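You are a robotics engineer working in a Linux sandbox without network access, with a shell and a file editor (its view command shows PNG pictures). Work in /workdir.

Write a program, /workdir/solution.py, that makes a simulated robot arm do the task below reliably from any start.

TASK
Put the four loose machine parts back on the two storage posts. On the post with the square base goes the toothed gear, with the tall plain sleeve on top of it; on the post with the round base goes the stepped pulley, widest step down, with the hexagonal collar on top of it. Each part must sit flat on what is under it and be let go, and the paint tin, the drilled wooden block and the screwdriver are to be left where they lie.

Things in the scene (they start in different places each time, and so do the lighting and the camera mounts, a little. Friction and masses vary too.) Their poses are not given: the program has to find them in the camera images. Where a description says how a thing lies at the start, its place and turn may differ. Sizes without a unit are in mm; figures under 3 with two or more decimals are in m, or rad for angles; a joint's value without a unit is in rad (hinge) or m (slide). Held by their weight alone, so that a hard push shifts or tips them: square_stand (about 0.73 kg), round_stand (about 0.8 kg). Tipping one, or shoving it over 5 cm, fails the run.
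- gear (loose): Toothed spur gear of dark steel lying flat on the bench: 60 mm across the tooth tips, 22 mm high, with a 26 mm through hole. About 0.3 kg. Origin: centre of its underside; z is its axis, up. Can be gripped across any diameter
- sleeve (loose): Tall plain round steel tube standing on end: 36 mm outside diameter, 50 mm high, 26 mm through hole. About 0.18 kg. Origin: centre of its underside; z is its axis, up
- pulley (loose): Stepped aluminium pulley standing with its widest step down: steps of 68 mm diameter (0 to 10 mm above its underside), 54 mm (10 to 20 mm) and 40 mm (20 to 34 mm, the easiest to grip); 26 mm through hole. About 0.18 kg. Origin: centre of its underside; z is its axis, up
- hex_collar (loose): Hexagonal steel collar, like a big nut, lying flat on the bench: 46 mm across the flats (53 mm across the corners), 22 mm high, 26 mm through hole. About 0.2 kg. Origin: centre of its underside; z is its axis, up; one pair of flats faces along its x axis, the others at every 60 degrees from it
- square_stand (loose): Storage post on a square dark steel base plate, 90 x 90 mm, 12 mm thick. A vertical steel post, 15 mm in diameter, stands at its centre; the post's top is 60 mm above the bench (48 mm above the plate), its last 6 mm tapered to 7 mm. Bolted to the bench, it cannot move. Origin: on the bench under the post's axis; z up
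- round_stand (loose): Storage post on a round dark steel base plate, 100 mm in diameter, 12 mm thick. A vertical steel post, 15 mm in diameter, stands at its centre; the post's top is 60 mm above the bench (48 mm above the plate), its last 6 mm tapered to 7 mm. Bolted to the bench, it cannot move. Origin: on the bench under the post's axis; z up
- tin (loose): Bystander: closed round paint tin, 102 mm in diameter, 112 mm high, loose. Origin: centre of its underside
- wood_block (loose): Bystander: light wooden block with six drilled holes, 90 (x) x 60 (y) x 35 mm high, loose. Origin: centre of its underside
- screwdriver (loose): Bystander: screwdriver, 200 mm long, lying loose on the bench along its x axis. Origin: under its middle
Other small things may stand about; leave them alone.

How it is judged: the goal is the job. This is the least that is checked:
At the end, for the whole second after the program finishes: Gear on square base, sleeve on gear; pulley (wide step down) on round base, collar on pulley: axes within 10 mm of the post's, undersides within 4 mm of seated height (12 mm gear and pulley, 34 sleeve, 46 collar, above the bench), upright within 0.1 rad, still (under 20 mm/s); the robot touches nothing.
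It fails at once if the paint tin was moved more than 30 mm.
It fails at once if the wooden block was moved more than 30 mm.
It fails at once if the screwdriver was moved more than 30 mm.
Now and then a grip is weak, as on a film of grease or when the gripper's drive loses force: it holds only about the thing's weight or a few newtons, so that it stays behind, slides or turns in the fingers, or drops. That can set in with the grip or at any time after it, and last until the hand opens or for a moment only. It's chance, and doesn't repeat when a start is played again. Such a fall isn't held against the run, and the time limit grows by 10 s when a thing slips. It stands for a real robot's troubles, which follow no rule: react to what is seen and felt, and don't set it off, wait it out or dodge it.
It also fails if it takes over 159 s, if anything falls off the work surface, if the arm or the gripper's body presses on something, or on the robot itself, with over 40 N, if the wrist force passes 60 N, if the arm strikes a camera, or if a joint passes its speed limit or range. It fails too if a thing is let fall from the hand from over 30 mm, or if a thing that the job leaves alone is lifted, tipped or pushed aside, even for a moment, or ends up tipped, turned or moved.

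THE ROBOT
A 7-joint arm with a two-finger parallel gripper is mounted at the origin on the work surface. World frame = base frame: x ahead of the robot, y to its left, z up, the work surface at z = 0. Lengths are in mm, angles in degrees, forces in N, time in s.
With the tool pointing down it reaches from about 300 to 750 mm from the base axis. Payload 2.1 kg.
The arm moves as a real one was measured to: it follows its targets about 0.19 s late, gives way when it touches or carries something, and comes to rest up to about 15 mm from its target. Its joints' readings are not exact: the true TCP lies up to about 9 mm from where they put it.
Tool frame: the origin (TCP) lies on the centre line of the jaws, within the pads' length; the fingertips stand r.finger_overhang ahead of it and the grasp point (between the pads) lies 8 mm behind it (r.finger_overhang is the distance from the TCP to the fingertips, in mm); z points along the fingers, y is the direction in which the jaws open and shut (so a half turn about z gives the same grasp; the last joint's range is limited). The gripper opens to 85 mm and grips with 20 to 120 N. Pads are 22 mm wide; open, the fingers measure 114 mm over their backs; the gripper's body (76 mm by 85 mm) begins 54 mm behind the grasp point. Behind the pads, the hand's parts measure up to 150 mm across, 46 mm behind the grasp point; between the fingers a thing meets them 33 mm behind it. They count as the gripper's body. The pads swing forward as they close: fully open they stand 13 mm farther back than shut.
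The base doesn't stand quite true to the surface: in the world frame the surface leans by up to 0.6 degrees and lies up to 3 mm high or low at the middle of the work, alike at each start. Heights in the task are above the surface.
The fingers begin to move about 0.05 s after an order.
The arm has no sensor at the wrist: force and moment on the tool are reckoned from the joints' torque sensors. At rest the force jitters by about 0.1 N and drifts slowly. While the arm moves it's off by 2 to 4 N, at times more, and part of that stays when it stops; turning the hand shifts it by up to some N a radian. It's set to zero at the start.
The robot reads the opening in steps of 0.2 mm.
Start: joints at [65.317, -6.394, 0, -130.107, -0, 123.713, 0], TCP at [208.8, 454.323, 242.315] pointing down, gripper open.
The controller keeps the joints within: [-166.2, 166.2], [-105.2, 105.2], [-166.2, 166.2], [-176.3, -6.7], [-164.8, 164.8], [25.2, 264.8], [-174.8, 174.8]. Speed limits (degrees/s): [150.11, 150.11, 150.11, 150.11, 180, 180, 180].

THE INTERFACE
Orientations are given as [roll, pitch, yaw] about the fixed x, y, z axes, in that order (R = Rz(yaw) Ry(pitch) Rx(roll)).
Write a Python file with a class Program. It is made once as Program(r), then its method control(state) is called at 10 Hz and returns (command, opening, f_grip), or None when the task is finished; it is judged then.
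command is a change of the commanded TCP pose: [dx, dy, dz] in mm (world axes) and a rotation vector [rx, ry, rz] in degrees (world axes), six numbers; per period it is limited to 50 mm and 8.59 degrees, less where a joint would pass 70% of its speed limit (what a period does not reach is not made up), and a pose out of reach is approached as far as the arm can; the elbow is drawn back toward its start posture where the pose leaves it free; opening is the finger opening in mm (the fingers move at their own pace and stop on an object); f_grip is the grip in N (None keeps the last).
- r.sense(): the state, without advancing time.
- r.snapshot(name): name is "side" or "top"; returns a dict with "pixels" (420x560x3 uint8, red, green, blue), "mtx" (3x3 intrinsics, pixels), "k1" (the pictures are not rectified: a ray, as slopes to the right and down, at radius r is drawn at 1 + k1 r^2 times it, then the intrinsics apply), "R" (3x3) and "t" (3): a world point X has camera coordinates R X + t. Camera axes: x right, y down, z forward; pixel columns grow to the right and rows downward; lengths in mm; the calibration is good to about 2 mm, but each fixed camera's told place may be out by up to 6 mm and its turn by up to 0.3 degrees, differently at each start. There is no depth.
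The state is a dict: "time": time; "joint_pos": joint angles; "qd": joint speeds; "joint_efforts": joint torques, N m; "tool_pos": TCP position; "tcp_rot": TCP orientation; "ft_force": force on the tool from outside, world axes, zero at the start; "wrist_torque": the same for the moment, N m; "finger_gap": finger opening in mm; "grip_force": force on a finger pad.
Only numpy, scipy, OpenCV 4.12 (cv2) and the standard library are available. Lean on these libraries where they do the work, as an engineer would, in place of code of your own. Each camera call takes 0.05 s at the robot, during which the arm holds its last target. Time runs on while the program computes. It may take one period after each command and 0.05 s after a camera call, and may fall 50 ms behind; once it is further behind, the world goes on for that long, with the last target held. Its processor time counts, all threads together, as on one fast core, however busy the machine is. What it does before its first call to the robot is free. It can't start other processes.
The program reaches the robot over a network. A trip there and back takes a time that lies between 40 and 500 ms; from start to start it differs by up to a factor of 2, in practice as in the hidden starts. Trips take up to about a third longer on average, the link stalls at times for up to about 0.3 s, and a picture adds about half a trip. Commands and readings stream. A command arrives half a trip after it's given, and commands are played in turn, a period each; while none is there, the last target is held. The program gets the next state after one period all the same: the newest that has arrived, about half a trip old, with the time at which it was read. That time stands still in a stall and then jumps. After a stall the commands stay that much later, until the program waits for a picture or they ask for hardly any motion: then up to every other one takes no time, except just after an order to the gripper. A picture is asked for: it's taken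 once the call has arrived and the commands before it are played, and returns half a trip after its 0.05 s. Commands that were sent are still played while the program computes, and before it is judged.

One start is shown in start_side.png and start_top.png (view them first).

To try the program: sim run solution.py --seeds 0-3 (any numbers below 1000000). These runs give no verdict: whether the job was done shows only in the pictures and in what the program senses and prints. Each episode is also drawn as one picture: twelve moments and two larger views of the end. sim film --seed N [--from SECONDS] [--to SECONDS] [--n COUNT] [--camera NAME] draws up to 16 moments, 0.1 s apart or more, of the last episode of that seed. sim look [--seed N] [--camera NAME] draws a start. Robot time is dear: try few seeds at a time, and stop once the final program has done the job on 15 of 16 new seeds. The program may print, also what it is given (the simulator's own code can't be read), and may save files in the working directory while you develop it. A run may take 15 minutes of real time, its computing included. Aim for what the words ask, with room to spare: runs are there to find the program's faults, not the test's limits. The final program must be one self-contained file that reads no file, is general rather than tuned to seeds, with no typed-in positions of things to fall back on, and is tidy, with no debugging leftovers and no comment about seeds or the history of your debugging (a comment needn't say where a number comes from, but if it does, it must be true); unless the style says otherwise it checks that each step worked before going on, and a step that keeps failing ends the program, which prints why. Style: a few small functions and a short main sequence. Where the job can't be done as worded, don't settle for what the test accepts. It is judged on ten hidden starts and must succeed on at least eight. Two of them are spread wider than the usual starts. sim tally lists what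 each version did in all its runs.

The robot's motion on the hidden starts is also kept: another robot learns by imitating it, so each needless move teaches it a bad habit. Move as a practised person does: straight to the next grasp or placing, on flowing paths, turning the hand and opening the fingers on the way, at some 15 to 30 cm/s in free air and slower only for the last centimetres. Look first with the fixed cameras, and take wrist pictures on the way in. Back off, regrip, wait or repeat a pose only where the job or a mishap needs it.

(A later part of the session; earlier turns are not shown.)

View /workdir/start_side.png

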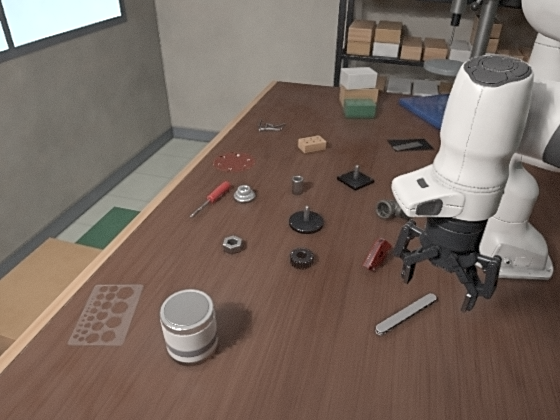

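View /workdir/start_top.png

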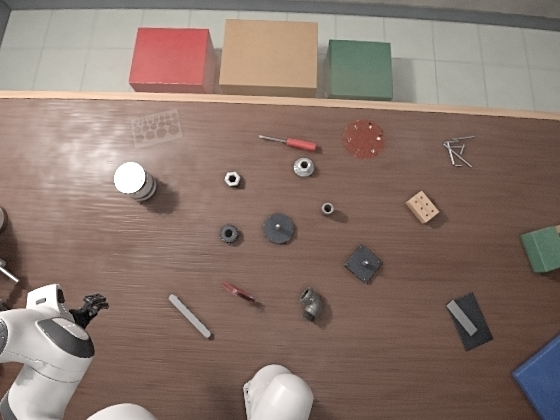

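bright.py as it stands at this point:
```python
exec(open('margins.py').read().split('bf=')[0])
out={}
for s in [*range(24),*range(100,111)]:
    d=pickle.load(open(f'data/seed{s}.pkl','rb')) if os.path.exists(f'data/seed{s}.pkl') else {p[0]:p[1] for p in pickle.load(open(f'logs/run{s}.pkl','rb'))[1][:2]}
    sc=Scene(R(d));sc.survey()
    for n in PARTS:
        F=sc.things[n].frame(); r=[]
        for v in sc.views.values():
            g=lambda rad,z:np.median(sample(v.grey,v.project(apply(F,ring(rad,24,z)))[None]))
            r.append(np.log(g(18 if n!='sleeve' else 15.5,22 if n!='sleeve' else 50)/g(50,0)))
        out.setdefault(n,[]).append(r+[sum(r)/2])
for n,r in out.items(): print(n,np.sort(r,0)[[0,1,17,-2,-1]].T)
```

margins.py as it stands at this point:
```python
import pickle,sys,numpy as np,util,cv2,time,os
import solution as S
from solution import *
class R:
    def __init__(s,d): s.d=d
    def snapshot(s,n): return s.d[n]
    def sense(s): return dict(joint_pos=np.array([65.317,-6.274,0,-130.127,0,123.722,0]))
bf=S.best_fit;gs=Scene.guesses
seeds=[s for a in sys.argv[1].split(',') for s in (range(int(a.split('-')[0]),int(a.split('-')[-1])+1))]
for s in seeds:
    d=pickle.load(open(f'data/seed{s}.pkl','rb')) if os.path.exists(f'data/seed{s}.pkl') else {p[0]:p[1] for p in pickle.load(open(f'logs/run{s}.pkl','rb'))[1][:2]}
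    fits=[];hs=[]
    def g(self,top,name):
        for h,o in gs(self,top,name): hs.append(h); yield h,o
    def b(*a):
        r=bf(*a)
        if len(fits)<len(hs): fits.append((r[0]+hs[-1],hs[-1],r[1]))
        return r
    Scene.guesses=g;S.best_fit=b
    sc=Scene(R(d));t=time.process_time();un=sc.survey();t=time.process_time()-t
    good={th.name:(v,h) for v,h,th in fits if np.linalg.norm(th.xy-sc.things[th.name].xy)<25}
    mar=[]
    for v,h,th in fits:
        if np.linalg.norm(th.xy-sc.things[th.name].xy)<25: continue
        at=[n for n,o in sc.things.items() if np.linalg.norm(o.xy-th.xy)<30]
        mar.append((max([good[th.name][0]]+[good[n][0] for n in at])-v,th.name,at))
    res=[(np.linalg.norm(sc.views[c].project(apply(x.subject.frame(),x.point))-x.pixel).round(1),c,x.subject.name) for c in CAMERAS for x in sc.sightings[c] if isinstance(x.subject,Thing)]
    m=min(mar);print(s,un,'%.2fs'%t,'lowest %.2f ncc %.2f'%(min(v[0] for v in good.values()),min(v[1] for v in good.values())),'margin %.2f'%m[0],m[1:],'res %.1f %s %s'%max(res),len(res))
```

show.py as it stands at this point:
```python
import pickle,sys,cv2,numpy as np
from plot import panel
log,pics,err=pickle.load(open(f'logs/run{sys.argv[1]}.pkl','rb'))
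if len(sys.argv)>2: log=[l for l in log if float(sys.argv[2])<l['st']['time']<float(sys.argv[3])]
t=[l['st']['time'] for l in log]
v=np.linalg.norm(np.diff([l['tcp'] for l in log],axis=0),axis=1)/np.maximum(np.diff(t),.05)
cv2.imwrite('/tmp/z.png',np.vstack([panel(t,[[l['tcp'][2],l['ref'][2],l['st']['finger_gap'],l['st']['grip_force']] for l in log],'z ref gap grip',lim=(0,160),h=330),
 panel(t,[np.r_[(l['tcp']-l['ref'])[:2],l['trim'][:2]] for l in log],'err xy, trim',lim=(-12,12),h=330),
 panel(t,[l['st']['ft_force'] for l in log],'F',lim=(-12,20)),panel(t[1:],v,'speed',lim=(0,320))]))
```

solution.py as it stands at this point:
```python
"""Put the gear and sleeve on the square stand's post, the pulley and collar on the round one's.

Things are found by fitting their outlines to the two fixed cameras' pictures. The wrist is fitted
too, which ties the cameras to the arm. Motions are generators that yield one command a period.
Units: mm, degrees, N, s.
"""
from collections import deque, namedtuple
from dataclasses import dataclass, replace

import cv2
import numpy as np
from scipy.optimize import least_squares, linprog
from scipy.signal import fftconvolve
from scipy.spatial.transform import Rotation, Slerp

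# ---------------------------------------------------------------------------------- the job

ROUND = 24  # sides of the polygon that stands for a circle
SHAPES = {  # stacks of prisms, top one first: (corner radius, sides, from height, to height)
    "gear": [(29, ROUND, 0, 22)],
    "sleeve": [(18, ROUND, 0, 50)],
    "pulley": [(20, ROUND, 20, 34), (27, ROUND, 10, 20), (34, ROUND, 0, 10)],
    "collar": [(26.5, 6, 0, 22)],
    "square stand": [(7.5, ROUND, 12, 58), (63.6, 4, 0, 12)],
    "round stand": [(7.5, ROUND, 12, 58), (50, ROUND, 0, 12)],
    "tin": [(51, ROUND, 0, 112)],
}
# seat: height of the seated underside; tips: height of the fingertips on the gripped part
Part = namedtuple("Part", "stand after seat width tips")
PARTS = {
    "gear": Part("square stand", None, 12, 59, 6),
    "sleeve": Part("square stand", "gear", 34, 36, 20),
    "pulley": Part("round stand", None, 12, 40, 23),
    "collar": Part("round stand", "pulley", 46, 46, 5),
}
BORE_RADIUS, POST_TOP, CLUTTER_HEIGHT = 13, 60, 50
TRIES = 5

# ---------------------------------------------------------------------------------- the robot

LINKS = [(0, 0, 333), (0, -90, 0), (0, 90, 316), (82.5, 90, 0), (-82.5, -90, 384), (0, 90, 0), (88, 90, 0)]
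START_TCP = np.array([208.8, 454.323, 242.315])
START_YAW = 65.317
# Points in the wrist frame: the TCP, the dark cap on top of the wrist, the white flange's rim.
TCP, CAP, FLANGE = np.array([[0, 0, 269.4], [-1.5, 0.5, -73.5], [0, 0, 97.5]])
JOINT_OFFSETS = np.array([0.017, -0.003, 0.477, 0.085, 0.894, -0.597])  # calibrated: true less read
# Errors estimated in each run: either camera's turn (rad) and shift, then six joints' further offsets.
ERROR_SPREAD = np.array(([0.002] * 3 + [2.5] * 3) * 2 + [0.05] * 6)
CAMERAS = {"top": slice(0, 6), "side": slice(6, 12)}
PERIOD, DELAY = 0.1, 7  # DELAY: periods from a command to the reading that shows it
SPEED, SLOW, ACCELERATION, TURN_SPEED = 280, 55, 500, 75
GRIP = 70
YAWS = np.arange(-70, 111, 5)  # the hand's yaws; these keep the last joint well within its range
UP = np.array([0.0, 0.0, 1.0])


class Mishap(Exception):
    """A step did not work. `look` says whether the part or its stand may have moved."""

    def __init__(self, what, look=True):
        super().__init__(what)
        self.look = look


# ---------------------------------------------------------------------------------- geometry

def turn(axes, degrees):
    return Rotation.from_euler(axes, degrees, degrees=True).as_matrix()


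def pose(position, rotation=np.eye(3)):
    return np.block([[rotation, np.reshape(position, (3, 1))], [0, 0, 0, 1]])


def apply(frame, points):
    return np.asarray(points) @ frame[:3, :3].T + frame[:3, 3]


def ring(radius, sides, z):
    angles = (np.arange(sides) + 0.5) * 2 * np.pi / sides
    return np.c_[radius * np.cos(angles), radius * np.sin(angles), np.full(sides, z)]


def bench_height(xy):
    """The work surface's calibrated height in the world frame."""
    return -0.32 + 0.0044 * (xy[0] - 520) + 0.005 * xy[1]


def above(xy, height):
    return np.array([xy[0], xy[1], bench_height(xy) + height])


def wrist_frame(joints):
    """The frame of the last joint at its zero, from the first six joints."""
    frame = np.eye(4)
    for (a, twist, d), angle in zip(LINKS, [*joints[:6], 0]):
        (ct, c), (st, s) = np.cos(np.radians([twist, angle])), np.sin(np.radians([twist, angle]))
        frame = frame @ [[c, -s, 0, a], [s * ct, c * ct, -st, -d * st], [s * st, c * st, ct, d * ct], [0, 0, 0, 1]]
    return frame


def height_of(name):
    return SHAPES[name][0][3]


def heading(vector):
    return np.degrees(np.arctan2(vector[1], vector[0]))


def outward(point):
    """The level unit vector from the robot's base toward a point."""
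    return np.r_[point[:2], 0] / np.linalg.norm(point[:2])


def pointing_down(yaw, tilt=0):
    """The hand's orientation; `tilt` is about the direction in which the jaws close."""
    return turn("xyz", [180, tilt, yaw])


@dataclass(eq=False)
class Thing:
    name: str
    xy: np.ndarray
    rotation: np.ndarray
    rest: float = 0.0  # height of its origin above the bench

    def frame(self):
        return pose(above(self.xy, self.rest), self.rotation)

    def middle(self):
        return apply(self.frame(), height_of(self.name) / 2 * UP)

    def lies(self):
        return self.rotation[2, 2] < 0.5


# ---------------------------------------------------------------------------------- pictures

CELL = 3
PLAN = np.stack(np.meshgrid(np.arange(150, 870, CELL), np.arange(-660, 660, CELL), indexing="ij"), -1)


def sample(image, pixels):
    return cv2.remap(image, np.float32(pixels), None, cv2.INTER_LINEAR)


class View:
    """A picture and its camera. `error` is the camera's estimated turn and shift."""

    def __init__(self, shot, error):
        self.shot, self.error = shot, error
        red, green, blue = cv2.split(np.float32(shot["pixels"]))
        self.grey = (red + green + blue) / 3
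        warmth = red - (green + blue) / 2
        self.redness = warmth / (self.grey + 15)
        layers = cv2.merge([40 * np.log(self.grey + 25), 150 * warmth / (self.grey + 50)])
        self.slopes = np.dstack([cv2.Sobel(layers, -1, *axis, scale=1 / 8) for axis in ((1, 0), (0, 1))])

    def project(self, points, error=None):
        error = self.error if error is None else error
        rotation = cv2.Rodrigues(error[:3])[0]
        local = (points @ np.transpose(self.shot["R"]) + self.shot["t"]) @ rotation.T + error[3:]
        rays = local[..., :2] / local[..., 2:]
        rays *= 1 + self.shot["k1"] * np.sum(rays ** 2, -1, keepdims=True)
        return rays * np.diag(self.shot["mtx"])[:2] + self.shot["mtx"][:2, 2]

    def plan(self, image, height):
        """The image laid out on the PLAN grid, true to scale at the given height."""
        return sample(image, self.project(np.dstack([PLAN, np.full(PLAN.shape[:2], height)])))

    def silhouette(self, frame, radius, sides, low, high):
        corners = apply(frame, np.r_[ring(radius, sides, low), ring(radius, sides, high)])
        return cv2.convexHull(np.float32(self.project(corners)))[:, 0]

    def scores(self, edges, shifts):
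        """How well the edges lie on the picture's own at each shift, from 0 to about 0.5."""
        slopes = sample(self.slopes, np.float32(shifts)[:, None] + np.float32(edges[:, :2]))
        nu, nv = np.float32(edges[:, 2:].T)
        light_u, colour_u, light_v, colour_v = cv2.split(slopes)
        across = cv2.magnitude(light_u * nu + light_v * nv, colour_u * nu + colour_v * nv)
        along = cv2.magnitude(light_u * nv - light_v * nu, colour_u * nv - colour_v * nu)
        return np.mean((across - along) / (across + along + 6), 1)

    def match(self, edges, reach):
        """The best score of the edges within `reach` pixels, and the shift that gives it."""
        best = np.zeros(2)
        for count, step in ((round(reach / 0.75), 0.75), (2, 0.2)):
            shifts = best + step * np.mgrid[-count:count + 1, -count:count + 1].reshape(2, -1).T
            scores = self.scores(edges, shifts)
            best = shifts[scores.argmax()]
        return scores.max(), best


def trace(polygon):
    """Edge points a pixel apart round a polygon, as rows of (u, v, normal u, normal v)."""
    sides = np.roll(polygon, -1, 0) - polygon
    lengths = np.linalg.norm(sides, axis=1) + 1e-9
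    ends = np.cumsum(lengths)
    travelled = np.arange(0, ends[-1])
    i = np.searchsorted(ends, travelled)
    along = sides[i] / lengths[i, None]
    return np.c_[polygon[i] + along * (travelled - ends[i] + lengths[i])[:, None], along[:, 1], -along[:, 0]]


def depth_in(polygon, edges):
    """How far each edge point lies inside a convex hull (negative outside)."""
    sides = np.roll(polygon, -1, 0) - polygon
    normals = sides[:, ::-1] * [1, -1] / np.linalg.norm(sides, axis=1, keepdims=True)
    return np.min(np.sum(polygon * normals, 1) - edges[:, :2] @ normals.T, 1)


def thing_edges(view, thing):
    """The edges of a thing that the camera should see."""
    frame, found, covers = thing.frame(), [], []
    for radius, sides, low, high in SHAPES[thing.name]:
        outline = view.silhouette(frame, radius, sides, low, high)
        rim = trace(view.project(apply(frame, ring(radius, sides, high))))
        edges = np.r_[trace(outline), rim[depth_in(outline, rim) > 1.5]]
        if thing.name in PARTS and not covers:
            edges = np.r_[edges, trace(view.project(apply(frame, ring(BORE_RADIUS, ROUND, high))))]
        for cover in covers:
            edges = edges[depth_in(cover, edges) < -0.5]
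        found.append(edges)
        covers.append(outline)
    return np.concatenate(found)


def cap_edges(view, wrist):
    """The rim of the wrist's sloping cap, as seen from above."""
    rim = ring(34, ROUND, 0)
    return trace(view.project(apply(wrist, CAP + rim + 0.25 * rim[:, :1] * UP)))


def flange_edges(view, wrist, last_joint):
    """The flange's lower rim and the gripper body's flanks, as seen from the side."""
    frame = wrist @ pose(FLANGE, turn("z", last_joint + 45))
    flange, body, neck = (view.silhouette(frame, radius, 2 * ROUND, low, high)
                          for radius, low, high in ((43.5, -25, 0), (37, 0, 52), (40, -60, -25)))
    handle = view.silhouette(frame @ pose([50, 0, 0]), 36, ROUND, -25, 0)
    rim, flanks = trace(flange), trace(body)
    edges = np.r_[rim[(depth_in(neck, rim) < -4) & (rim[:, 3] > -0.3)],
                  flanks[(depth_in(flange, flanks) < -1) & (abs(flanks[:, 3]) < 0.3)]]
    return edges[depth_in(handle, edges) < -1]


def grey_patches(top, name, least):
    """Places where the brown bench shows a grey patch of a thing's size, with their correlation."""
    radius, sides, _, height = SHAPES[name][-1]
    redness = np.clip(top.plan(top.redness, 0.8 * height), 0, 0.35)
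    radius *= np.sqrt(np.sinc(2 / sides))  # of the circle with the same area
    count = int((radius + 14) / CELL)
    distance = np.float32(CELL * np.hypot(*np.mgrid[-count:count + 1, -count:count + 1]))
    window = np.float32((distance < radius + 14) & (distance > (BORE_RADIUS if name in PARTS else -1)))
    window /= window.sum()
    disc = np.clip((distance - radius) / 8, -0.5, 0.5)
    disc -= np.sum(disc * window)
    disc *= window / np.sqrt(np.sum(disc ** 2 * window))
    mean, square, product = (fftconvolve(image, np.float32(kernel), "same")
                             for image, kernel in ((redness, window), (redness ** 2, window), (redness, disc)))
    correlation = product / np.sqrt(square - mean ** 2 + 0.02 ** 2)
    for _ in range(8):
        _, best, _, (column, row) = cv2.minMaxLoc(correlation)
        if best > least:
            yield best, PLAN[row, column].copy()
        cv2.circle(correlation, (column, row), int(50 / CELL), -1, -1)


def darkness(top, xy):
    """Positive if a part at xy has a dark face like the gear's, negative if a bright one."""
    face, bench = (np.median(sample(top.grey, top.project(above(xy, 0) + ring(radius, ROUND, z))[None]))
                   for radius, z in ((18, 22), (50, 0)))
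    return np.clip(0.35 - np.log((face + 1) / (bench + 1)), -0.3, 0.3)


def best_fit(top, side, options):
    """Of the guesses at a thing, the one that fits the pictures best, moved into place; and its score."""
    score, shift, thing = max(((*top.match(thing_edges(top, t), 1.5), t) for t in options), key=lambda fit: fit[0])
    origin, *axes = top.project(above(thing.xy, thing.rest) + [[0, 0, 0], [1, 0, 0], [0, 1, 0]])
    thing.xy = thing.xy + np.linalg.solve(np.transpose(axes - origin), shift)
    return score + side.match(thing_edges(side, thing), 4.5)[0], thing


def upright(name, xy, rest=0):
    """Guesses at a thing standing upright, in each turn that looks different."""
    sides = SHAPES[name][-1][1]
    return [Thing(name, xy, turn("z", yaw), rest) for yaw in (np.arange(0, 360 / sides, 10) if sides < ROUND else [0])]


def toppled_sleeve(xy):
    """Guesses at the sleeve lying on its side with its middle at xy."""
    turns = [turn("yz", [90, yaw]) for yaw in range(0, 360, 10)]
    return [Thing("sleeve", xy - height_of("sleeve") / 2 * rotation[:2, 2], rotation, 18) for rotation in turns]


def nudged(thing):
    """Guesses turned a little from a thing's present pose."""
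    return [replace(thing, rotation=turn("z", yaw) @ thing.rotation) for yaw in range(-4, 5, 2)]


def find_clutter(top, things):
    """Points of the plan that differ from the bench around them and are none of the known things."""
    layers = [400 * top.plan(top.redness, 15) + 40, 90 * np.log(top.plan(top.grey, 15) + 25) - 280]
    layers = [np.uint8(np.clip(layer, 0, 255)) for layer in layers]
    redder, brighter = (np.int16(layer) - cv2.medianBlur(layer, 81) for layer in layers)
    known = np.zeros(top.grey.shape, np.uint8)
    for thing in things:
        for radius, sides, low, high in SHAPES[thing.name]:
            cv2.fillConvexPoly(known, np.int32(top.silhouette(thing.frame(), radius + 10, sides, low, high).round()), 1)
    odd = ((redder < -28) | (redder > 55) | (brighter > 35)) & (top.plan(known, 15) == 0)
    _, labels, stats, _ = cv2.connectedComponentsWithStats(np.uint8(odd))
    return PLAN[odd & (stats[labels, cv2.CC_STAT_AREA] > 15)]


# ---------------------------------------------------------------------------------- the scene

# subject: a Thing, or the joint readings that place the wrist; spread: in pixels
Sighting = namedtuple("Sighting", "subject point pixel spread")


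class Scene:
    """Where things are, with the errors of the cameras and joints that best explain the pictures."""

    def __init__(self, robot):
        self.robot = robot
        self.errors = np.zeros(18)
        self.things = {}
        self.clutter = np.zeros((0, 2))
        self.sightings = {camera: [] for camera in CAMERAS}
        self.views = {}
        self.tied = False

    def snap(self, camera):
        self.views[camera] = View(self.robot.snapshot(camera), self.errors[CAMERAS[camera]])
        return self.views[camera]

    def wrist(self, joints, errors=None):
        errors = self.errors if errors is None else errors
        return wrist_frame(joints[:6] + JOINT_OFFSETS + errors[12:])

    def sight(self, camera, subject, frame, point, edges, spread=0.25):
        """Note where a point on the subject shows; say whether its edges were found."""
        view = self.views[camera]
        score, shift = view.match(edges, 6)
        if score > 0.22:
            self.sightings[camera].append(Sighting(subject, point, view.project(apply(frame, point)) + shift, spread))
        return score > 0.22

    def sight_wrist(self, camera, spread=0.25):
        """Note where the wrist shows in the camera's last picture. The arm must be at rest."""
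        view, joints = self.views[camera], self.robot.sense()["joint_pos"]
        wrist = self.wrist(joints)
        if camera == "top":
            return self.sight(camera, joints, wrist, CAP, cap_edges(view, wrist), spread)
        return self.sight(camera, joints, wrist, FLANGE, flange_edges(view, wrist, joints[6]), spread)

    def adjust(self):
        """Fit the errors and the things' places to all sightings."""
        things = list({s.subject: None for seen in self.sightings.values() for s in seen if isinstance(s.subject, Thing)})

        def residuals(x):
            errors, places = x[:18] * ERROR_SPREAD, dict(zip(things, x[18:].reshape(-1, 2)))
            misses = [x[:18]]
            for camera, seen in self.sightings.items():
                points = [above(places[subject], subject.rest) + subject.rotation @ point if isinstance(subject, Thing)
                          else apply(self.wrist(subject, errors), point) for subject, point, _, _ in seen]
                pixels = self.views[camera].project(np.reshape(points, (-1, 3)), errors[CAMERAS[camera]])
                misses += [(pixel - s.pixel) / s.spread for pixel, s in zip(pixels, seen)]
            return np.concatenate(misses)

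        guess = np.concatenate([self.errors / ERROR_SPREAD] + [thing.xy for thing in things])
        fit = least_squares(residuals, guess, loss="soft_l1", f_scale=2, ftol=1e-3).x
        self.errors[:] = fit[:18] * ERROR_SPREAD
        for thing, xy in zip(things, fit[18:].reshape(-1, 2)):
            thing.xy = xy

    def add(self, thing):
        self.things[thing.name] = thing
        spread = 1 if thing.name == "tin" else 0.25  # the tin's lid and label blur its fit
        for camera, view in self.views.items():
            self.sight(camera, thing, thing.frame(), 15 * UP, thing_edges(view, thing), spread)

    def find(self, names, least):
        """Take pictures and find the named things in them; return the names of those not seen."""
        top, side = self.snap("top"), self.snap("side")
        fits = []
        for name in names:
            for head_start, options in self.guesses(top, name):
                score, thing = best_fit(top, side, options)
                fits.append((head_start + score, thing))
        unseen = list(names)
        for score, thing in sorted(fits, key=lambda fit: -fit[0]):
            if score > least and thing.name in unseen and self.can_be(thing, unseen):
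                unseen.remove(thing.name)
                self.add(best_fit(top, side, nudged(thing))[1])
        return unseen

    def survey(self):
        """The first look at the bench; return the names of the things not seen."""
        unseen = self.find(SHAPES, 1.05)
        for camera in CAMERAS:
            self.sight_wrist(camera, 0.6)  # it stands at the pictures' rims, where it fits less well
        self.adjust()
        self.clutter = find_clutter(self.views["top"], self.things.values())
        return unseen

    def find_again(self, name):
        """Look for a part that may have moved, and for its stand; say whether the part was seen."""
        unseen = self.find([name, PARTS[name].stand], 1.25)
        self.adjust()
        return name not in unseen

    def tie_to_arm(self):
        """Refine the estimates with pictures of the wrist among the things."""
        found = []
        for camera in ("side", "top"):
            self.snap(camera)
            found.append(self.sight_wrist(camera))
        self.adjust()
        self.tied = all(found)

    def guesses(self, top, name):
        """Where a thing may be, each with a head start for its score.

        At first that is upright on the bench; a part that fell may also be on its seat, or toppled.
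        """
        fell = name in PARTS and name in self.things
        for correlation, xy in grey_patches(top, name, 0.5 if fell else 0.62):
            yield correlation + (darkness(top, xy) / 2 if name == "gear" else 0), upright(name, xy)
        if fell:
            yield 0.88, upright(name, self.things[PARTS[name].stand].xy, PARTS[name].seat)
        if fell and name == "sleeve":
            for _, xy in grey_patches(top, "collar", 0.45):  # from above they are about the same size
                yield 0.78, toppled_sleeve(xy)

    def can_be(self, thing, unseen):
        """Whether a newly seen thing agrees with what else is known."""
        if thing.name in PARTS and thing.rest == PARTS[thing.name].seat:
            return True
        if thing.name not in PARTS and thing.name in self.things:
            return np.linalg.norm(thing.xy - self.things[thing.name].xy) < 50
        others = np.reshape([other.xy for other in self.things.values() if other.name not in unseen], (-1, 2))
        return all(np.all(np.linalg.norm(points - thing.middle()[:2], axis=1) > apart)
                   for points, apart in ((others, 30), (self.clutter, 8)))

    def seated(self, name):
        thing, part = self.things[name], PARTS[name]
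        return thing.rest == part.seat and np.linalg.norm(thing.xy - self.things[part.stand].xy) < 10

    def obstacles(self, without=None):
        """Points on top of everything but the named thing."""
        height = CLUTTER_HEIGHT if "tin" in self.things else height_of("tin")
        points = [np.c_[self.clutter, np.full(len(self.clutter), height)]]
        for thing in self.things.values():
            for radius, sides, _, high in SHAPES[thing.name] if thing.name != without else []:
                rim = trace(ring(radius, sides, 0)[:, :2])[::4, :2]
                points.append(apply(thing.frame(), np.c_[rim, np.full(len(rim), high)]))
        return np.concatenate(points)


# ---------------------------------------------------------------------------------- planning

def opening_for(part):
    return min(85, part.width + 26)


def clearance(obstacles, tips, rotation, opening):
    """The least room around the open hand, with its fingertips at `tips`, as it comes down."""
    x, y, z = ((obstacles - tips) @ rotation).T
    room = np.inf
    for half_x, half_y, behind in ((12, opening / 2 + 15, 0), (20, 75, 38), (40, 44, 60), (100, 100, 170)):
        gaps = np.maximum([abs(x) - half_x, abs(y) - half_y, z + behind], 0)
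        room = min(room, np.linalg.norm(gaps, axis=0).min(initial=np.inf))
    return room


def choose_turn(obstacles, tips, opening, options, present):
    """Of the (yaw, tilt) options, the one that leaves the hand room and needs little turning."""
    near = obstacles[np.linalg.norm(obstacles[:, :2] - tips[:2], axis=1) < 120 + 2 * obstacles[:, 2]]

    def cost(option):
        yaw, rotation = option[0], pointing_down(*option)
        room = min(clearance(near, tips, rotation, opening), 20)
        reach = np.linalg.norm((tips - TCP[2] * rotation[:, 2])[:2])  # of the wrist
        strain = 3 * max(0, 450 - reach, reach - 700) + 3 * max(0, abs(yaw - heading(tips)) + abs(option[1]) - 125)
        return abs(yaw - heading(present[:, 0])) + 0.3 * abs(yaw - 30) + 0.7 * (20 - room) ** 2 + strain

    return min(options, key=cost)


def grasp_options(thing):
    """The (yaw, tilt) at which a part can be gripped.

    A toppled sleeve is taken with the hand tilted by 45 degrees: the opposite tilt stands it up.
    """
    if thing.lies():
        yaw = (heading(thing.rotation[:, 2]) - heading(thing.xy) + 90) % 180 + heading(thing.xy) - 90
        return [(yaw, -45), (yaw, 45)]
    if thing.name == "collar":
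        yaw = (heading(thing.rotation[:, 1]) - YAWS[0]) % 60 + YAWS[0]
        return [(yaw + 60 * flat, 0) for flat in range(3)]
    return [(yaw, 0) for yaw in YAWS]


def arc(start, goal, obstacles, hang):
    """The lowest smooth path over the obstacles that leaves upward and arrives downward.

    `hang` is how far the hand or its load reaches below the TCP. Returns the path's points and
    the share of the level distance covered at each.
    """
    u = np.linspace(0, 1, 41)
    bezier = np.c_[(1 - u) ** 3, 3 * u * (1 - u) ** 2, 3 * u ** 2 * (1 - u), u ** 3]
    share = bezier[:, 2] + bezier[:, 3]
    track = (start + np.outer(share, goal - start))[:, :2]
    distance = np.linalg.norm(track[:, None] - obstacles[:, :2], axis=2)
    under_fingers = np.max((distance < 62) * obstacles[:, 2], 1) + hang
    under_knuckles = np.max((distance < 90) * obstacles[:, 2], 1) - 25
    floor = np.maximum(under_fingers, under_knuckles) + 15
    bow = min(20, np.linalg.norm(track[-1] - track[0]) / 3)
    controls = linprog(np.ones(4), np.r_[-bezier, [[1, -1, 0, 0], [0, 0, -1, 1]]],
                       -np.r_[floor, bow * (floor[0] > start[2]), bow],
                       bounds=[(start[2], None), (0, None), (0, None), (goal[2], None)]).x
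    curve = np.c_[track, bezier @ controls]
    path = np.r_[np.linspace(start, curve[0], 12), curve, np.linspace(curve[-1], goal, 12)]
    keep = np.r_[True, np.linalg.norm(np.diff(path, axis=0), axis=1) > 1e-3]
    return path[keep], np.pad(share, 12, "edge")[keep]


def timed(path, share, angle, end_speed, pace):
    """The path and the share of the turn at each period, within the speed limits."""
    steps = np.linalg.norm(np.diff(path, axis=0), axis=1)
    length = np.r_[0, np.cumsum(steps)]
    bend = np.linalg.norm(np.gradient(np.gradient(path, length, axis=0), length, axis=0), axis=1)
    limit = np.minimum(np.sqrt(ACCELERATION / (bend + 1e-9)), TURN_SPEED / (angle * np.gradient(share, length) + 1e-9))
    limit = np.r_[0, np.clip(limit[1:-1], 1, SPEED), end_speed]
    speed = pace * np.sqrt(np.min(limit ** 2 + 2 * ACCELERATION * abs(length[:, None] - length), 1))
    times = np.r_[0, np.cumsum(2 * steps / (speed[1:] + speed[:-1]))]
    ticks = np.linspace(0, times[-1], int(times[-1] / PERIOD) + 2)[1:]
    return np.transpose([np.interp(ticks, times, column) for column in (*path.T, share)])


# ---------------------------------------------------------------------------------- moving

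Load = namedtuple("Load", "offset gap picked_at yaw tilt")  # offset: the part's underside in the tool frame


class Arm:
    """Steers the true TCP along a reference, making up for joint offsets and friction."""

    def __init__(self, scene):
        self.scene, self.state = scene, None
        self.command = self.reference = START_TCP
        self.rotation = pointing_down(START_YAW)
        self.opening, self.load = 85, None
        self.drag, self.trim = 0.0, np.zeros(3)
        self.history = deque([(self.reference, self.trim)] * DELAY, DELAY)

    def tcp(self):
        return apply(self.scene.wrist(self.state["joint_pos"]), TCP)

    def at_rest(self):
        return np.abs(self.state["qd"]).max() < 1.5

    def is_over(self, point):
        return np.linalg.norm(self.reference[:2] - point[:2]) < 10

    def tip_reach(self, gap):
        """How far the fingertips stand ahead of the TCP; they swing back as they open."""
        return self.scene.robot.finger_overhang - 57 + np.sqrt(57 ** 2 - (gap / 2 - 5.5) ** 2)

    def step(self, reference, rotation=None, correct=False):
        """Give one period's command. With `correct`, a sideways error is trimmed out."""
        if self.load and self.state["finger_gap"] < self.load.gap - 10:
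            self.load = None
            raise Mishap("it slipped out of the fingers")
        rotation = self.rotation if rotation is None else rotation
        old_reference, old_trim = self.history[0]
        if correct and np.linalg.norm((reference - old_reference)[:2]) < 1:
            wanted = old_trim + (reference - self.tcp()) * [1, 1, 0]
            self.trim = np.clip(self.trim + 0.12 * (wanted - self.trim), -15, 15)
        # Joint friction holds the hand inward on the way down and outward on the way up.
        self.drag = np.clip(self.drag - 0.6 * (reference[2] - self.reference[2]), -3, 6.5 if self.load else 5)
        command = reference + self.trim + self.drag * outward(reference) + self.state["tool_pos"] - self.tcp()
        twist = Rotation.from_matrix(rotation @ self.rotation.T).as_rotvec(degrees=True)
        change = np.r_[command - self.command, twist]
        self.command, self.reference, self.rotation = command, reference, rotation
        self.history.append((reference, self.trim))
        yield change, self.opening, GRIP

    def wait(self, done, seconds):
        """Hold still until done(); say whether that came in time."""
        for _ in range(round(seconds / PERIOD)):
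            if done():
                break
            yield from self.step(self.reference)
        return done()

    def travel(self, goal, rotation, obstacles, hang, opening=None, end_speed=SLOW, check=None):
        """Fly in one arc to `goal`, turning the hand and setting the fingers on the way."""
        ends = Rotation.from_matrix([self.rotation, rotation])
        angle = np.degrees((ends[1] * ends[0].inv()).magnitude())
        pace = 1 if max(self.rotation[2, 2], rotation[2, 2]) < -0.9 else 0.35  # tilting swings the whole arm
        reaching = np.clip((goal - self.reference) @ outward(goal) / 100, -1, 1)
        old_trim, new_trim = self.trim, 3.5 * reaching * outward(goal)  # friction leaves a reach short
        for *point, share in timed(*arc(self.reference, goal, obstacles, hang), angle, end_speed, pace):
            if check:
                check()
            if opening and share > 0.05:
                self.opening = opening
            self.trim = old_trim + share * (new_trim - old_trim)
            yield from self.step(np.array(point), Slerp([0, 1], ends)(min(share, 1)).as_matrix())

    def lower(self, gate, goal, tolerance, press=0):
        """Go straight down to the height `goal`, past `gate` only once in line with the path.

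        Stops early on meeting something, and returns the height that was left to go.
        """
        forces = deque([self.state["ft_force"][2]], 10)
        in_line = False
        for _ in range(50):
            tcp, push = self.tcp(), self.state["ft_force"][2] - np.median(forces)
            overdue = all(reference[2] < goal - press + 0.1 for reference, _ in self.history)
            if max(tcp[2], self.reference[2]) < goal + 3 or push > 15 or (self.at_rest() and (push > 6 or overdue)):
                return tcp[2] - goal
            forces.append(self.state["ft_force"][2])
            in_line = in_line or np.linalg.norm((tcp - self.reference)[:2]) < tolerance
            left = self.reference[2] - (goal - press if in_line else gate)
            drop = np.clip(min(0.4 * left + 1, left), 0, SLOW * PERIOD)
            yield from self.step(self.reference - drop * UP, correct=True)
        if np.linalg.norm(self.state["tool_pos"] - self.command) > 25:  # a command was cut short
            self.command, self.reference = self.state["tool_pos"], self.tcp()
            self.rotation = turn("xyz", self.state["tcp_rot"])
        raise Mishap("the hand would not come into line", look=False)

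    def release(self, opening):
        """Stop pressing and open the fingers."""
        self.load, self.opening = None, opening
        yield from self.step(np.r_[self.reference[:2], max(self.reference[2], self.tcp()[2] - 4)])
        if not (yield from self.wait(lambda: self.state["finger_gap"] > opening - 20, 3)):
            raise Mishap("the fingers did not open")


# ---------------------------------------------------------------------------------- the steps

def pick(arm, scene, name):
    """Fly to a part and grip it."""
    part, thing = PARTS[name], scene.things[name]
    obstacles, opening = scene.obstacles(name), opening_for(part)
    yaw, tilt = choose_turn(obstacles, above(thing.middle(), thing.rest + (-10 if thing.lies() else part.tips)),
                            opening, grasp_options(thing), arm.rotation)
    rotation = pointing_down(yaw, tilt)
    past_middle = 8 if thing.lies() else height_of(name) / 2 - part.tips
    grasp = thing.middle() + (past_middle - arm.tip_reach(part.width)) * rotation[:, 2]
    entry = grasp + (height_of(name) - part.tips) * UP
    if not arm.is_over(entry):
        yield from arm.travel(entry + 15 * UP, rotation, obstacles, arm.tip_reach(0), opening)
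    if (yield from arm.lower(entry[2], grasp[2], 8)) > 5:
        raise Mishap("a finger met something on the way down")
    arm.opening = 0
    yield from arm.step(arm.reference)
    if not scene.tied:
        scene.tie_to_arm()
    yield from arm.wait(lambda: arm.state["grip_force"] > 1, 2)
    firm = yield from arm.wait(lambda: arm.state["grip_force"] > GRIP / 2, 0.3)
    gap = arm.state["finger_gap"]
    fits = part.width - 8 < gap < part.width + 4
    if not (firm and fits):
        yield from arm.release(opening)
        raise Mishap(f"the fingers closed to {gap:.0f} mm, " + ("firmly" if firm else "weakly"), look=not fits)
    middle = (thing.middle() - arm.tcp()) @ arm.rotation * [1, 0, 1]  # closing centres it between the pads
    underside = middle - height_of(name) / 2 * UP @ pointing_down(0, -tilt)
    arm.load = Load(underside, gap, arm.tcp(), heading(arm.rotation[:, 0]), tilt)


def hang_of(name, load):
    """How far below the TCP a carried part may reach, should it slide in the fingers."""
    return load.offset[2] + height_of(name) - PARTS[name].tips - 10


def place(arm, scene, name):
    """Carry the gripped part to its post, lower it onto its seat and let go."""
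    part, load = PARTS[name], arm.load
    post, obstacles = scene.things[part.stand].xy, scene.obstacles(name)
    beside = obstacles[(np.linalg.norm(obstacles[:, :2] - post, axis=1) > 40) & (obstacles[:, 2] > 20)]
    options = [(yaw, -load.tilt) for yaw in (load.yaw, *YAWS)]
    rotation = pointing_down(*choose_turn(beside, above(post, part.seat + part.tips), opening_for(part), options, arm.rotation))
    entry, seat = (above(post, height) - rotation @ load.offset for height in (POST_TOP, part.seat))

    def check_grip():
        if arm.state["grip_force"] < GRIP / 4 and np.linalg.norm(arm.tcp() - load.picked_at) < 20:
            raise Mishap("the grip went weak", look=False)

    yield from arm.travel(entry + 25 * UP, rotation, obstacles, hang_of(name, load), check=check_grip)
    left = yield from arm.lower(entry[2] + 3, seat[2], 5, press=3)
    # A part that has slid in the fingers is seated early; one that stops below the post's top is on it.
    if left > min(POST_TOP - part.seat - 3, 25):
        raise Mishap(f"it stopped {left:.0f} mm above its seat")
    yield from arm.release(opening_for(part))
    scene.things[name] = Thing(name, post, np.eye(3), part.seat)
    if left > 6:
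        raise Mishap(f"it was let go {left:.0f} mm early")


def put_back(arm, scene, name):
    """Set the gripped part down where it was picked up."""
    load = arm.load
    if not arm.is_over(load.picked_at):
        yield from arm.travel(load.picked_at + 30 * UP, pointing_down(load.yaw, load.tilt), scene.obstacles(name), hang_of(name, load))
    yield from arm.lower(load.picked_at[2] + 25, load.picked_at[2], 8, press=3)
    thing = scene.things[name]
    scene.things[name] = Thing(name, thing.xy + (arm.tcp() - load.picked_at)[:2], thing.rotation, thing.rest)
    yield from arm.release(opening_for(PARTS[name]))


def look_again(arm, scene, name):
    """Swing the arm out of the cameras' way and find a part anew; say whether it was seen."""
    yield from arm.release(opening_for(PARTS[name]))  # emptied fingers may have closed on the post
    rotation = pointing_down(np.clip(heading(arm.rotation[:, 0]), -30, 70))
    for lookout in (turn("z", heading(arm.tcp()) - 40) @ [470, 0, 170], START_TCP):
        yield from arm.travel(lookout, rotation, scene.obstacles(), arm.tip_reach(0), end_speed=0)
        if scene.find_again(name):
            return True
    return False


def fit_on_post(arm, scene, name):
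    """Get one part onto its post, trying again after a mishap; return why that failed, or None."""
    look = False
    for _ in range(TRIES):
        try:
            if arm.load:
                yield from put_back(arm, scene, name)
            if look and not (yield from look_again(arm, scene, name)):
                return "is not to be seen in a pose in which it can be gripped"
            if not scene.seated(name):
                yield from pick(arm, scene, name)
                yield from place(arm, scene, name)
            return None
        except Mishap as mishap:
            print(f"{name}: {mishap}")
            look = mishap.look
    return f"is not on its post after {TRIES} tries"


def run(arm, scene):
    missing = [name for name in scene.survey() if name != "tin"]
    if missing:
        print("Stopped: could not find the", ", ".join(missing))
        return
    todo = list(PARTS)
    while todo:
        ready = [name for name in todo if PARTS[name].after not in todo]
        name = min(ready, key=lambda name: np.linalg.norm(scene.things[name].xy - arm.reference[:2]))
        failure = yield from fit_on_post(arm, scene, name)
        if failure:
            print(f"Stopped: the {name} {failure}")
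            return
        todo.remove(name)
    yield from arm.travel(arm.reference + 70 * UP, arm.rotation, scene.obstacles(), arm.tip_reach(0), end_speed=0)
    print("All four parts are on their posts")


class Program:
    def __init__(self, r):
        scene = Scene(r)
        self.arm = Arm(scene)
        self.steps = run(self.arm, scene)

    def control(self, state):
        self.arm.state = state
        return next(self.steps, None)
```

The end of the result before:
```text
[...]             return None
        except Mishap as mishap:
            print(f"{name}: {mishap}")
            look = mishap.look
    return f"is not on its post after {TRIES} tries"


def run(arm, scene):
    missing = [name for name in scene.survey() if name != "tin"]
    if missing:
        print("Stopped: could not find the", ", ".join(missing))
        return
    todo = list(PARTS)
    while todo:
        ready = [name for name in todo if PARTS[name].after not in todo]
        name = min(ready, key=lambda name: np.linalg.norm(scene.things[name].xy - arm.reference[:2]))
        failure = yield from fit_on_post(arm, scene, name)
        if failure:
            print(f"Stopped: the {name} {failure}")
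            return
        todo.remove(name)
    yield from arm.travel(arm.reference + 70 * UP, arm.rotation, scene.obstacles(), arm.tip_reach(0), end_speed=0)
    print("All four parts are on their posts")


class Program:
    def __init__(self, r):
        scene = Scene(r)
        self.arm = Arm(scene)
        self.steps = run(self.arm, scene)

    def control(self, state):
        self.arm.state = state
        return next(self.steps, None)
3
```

```bash
cd /workdir; cat > restand.py <<'E'
exec(open('margins.py').read().split('bf=')[0])
import copy
full=dict(SHAPES)
for mode in ('post','plate'):
    D=[];D0=[]
    for s in [*range(24),*range(100,111)]:
        log,pics,err=pickle.load(open(f'logs/run{s}.pkl','rb'))
        SHAPES.update(full)
        if mode=='plate':
            for n in ('square stand','round stand'): SHAPES[n]=full[n][1:]
        sc=Scene(R({p[0]:p[1] for p in pics[:2]}));sc.survey(); old={n:sc.things[n].xy.copy() for n in ('square stand','round stand')}
        D0.append([np.linalg.norm(sc.views[c].project(apply(x.subject.frame(),x.point))-x.pixel) for c in CAMERAS for x in sc.sightings[c] if isinstance(x.subject,Thing) and 'stand' in x.subject.name])
        sc.robot.d={p[0]:p[1] for p in pics[-2:]}; un=sc.find(list(old),1.25); sc.adjust()
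        D.append([np.linalg.norm(sc.things[n].xy-old[n]) if n not in un else -1 for n in old])
    print(mode,np.sort(D,0).T.round(1),np.sort(np.concatenate(D0))[-8:])
SHAPES.update(full)
ims=[]
for s in (0,8,9,11,18,22):
    sc=Scene(R(pickle.load(open(f'data/seed{s}.pkl','rb')))); sc.survey(); v=sc.views['top']
    im=v.plan(v.shot['pixels'],15)[:,:,::-1].copy(); ij=np.int32(np.round((sc.clutter-PLAN[0,0])/CELL)); im[ij[:,0],ij[:,1],1]=255
    ims.append(cv2.resize(im[::-1,::-1],None,fx=1.5,fy=1.5))
cv2.imwrite('/tmp/z.png',util.grid(ims,3))
E
OMP_NUM_THREADS=1 python3 restand.py
```

View /tmp/z.png

```text
post [[ 0.3  0.3  0.7  0.8  0.9  1.   1.   1.1  1.2  1.2  1.3  1.3  1.4  1.4  1.4  1.6  1.6  1.7  1.7  1.8  2.3  2.5  2.7  2.9  3.3  3.7  3.9  5.3  5.4  5.5  5.6  6.3  7.1 11.5 19.6]
 [ 0.2  0.3  0.4  0.4  0.5  0.5  0.5  0.5  0.6  0.7  0.9  0.9  0.9  1.   1.   1.   1.1  1.3  1.4  1.5  1.6  1.6  1.6  1.7  1.7  1.7  1.9  2.   2.5  2.7  2.7  3.1  3.3  3.3  3.7]] [0.44 0.44 0.47 0.53 0.55 0.55 0.65 0.97]
plate [[ 0.4  0.4  0.4  0.5  0.5  0.6  0.6  0.6  0.7  0.7  0.7  0.7  0.8  0.8  0.8  0.8  0.9  0.9  0.9  0.9  1.1  1.2  1.2  1.3  2.1  2.1  2.3  2.3  2.6  3.6  4.7  4.9  5.  11.3 19.9]
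 [ 0.1  0.1  0.2  0.3  0.3  0.3  0.4  0.5  0.5  0.5  0.6  0.6  0.7  0.7  0.8  0.8  0.9  0.9  0.9  0.9  1.   1.   1.1  1.1  1.2  1.2  1.3  1.6  1.7  1.7  1.9  2.3  2.6  3.   3.4]] [0.45 0.46 0.47 0.52 0.59 0.73 0.87 1.65]
```

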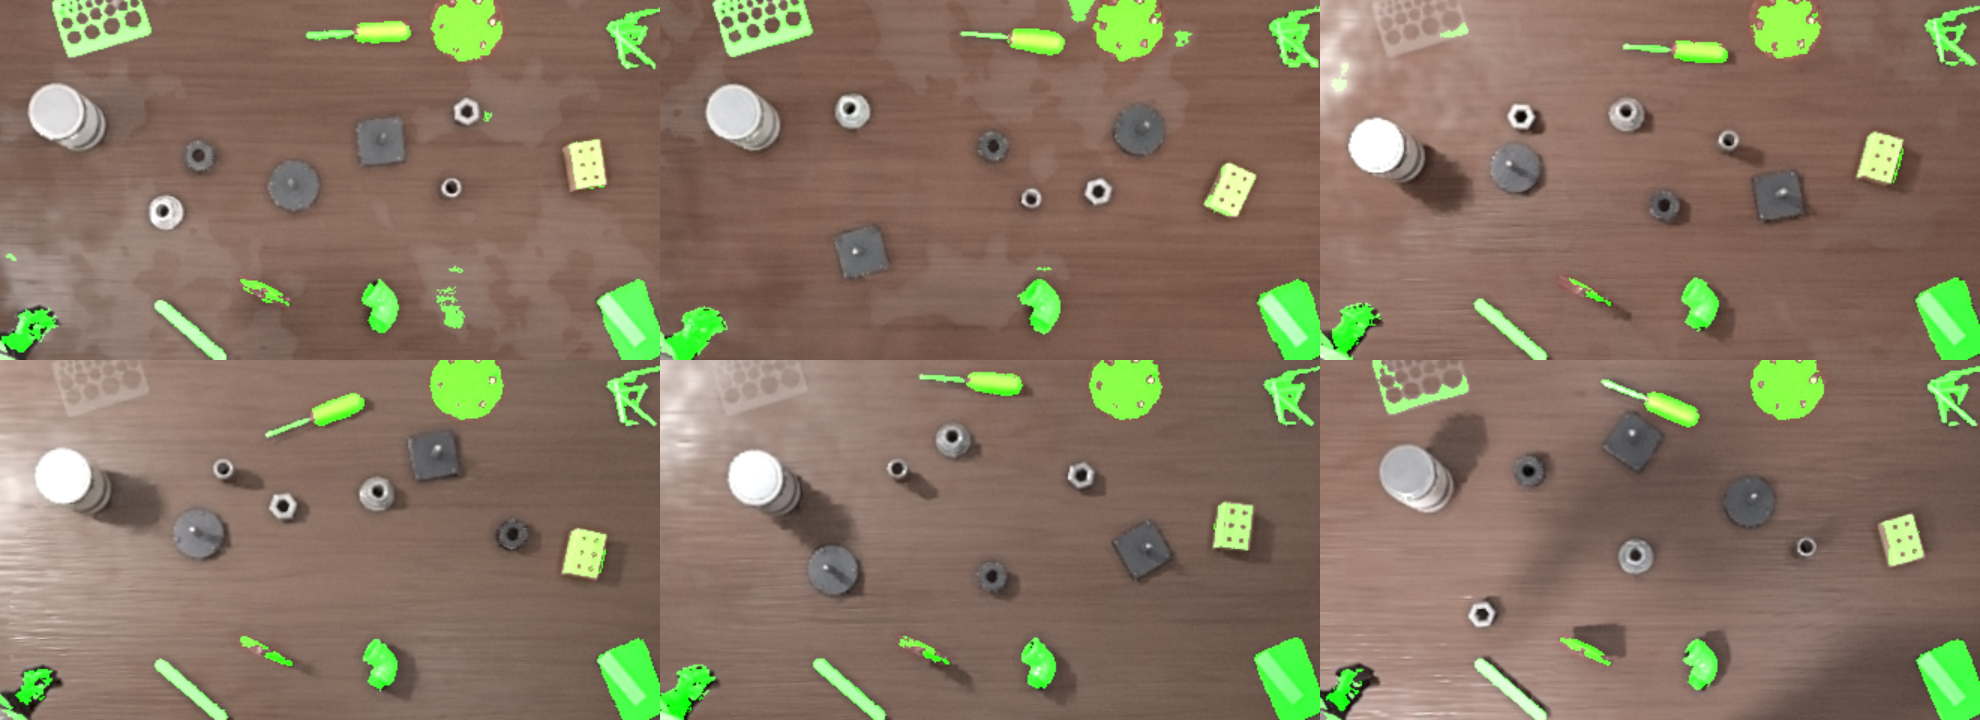

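```bash
cd /workdir; cat > restand2.py <<'E'
exec(open('margins.py').read().split('bf=')[0])
ims=[];n='square stand'
for s in [*range(24),*range(100,111)]:
    log,pics,err=pickle.load(open(f'logs/run{s}.pkl','rb'))
    sc=Scene(R({p[0]:p[1] for p in pics[:2]}));sc.survey(); old=sc.things[n]; v0=dict(sc.views)
    sc.robot.d={p[0]:p[1] for p in pics[-2:]}; un=sc.find([n],1.25); sc.adjust(); new=sc.things[n]
    sc_=lambda t,V:[round(float(v.scores(thing_edges(v,t),np.zeros((1,2)))[0]),2) for v in V.values()]
    d=np.linalg.norm(new.xy-old.xy)
    if d>2.5:
        print(s,round(d,1),'first',sc_(old,v0),'old',sc_(old,sc.views),'new',sc_(new,sc.views))
        if d>5:
            for V,t in ((v0,old),(sc.views,old),(sc.views,new)):
                for v in V.values(): ims.append(util.crop(v.shot,v.project(above(old.xy,12)),32,4,thing_edges(v,t)[::2,:2]))
cv2.imwrite('/tmp/z.png',util.grid(ims,6))
E
OMP_NUM_THREADS=1 python3 restand2.py
```

View /tmp/z.png

```text
0 3.4 first [0.37, 0.37] old [0.31, 0.3] new [0.35, 0.29]
4 7.1 first [0.33, 0.38] old [0.28, 0.29] new [0.31, 0.27]
5 2.6 first [0.36, 0.38] old [0.3, 0.31] new [0.31, 0.31]
6 19.3 first [0.3, 0.46] old [0.11, 0.18] new [0.28, 0.45]
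9 3.1 first [0.42, 0.39] old [0.32, 0.25] new [0.33, 0.23]
15 5.1 first [0.38, 0.4] old [0.28, 0.3] new [0.3, 0.29]
18 4.8 first [0.37, 0.37] old [0.3, 0.31] new [0.32, 0.3]
19 5.2 first [0.36, 0.39] old [0.29, 0.29] new [0.31, 0.28]
20 2.7 first [0.32, 0.37] old [0.24, 0.23] new [0.25, 0.24]
104 11.3 first [0.34, 0.42] old [0.18, 0.18] new [0.29, 0.35]
106 5.4 first [0.31, 0.38] old [0.24, 0.29] new [0.28, 0.27]
107 3.8 first [0.41, 0.18] old [0.29, 0.1] new [0.3, 0.1]
110 4.9 first [0.34, 0.34] old [0.29, 0.27] new [0.31, 0.21]
```

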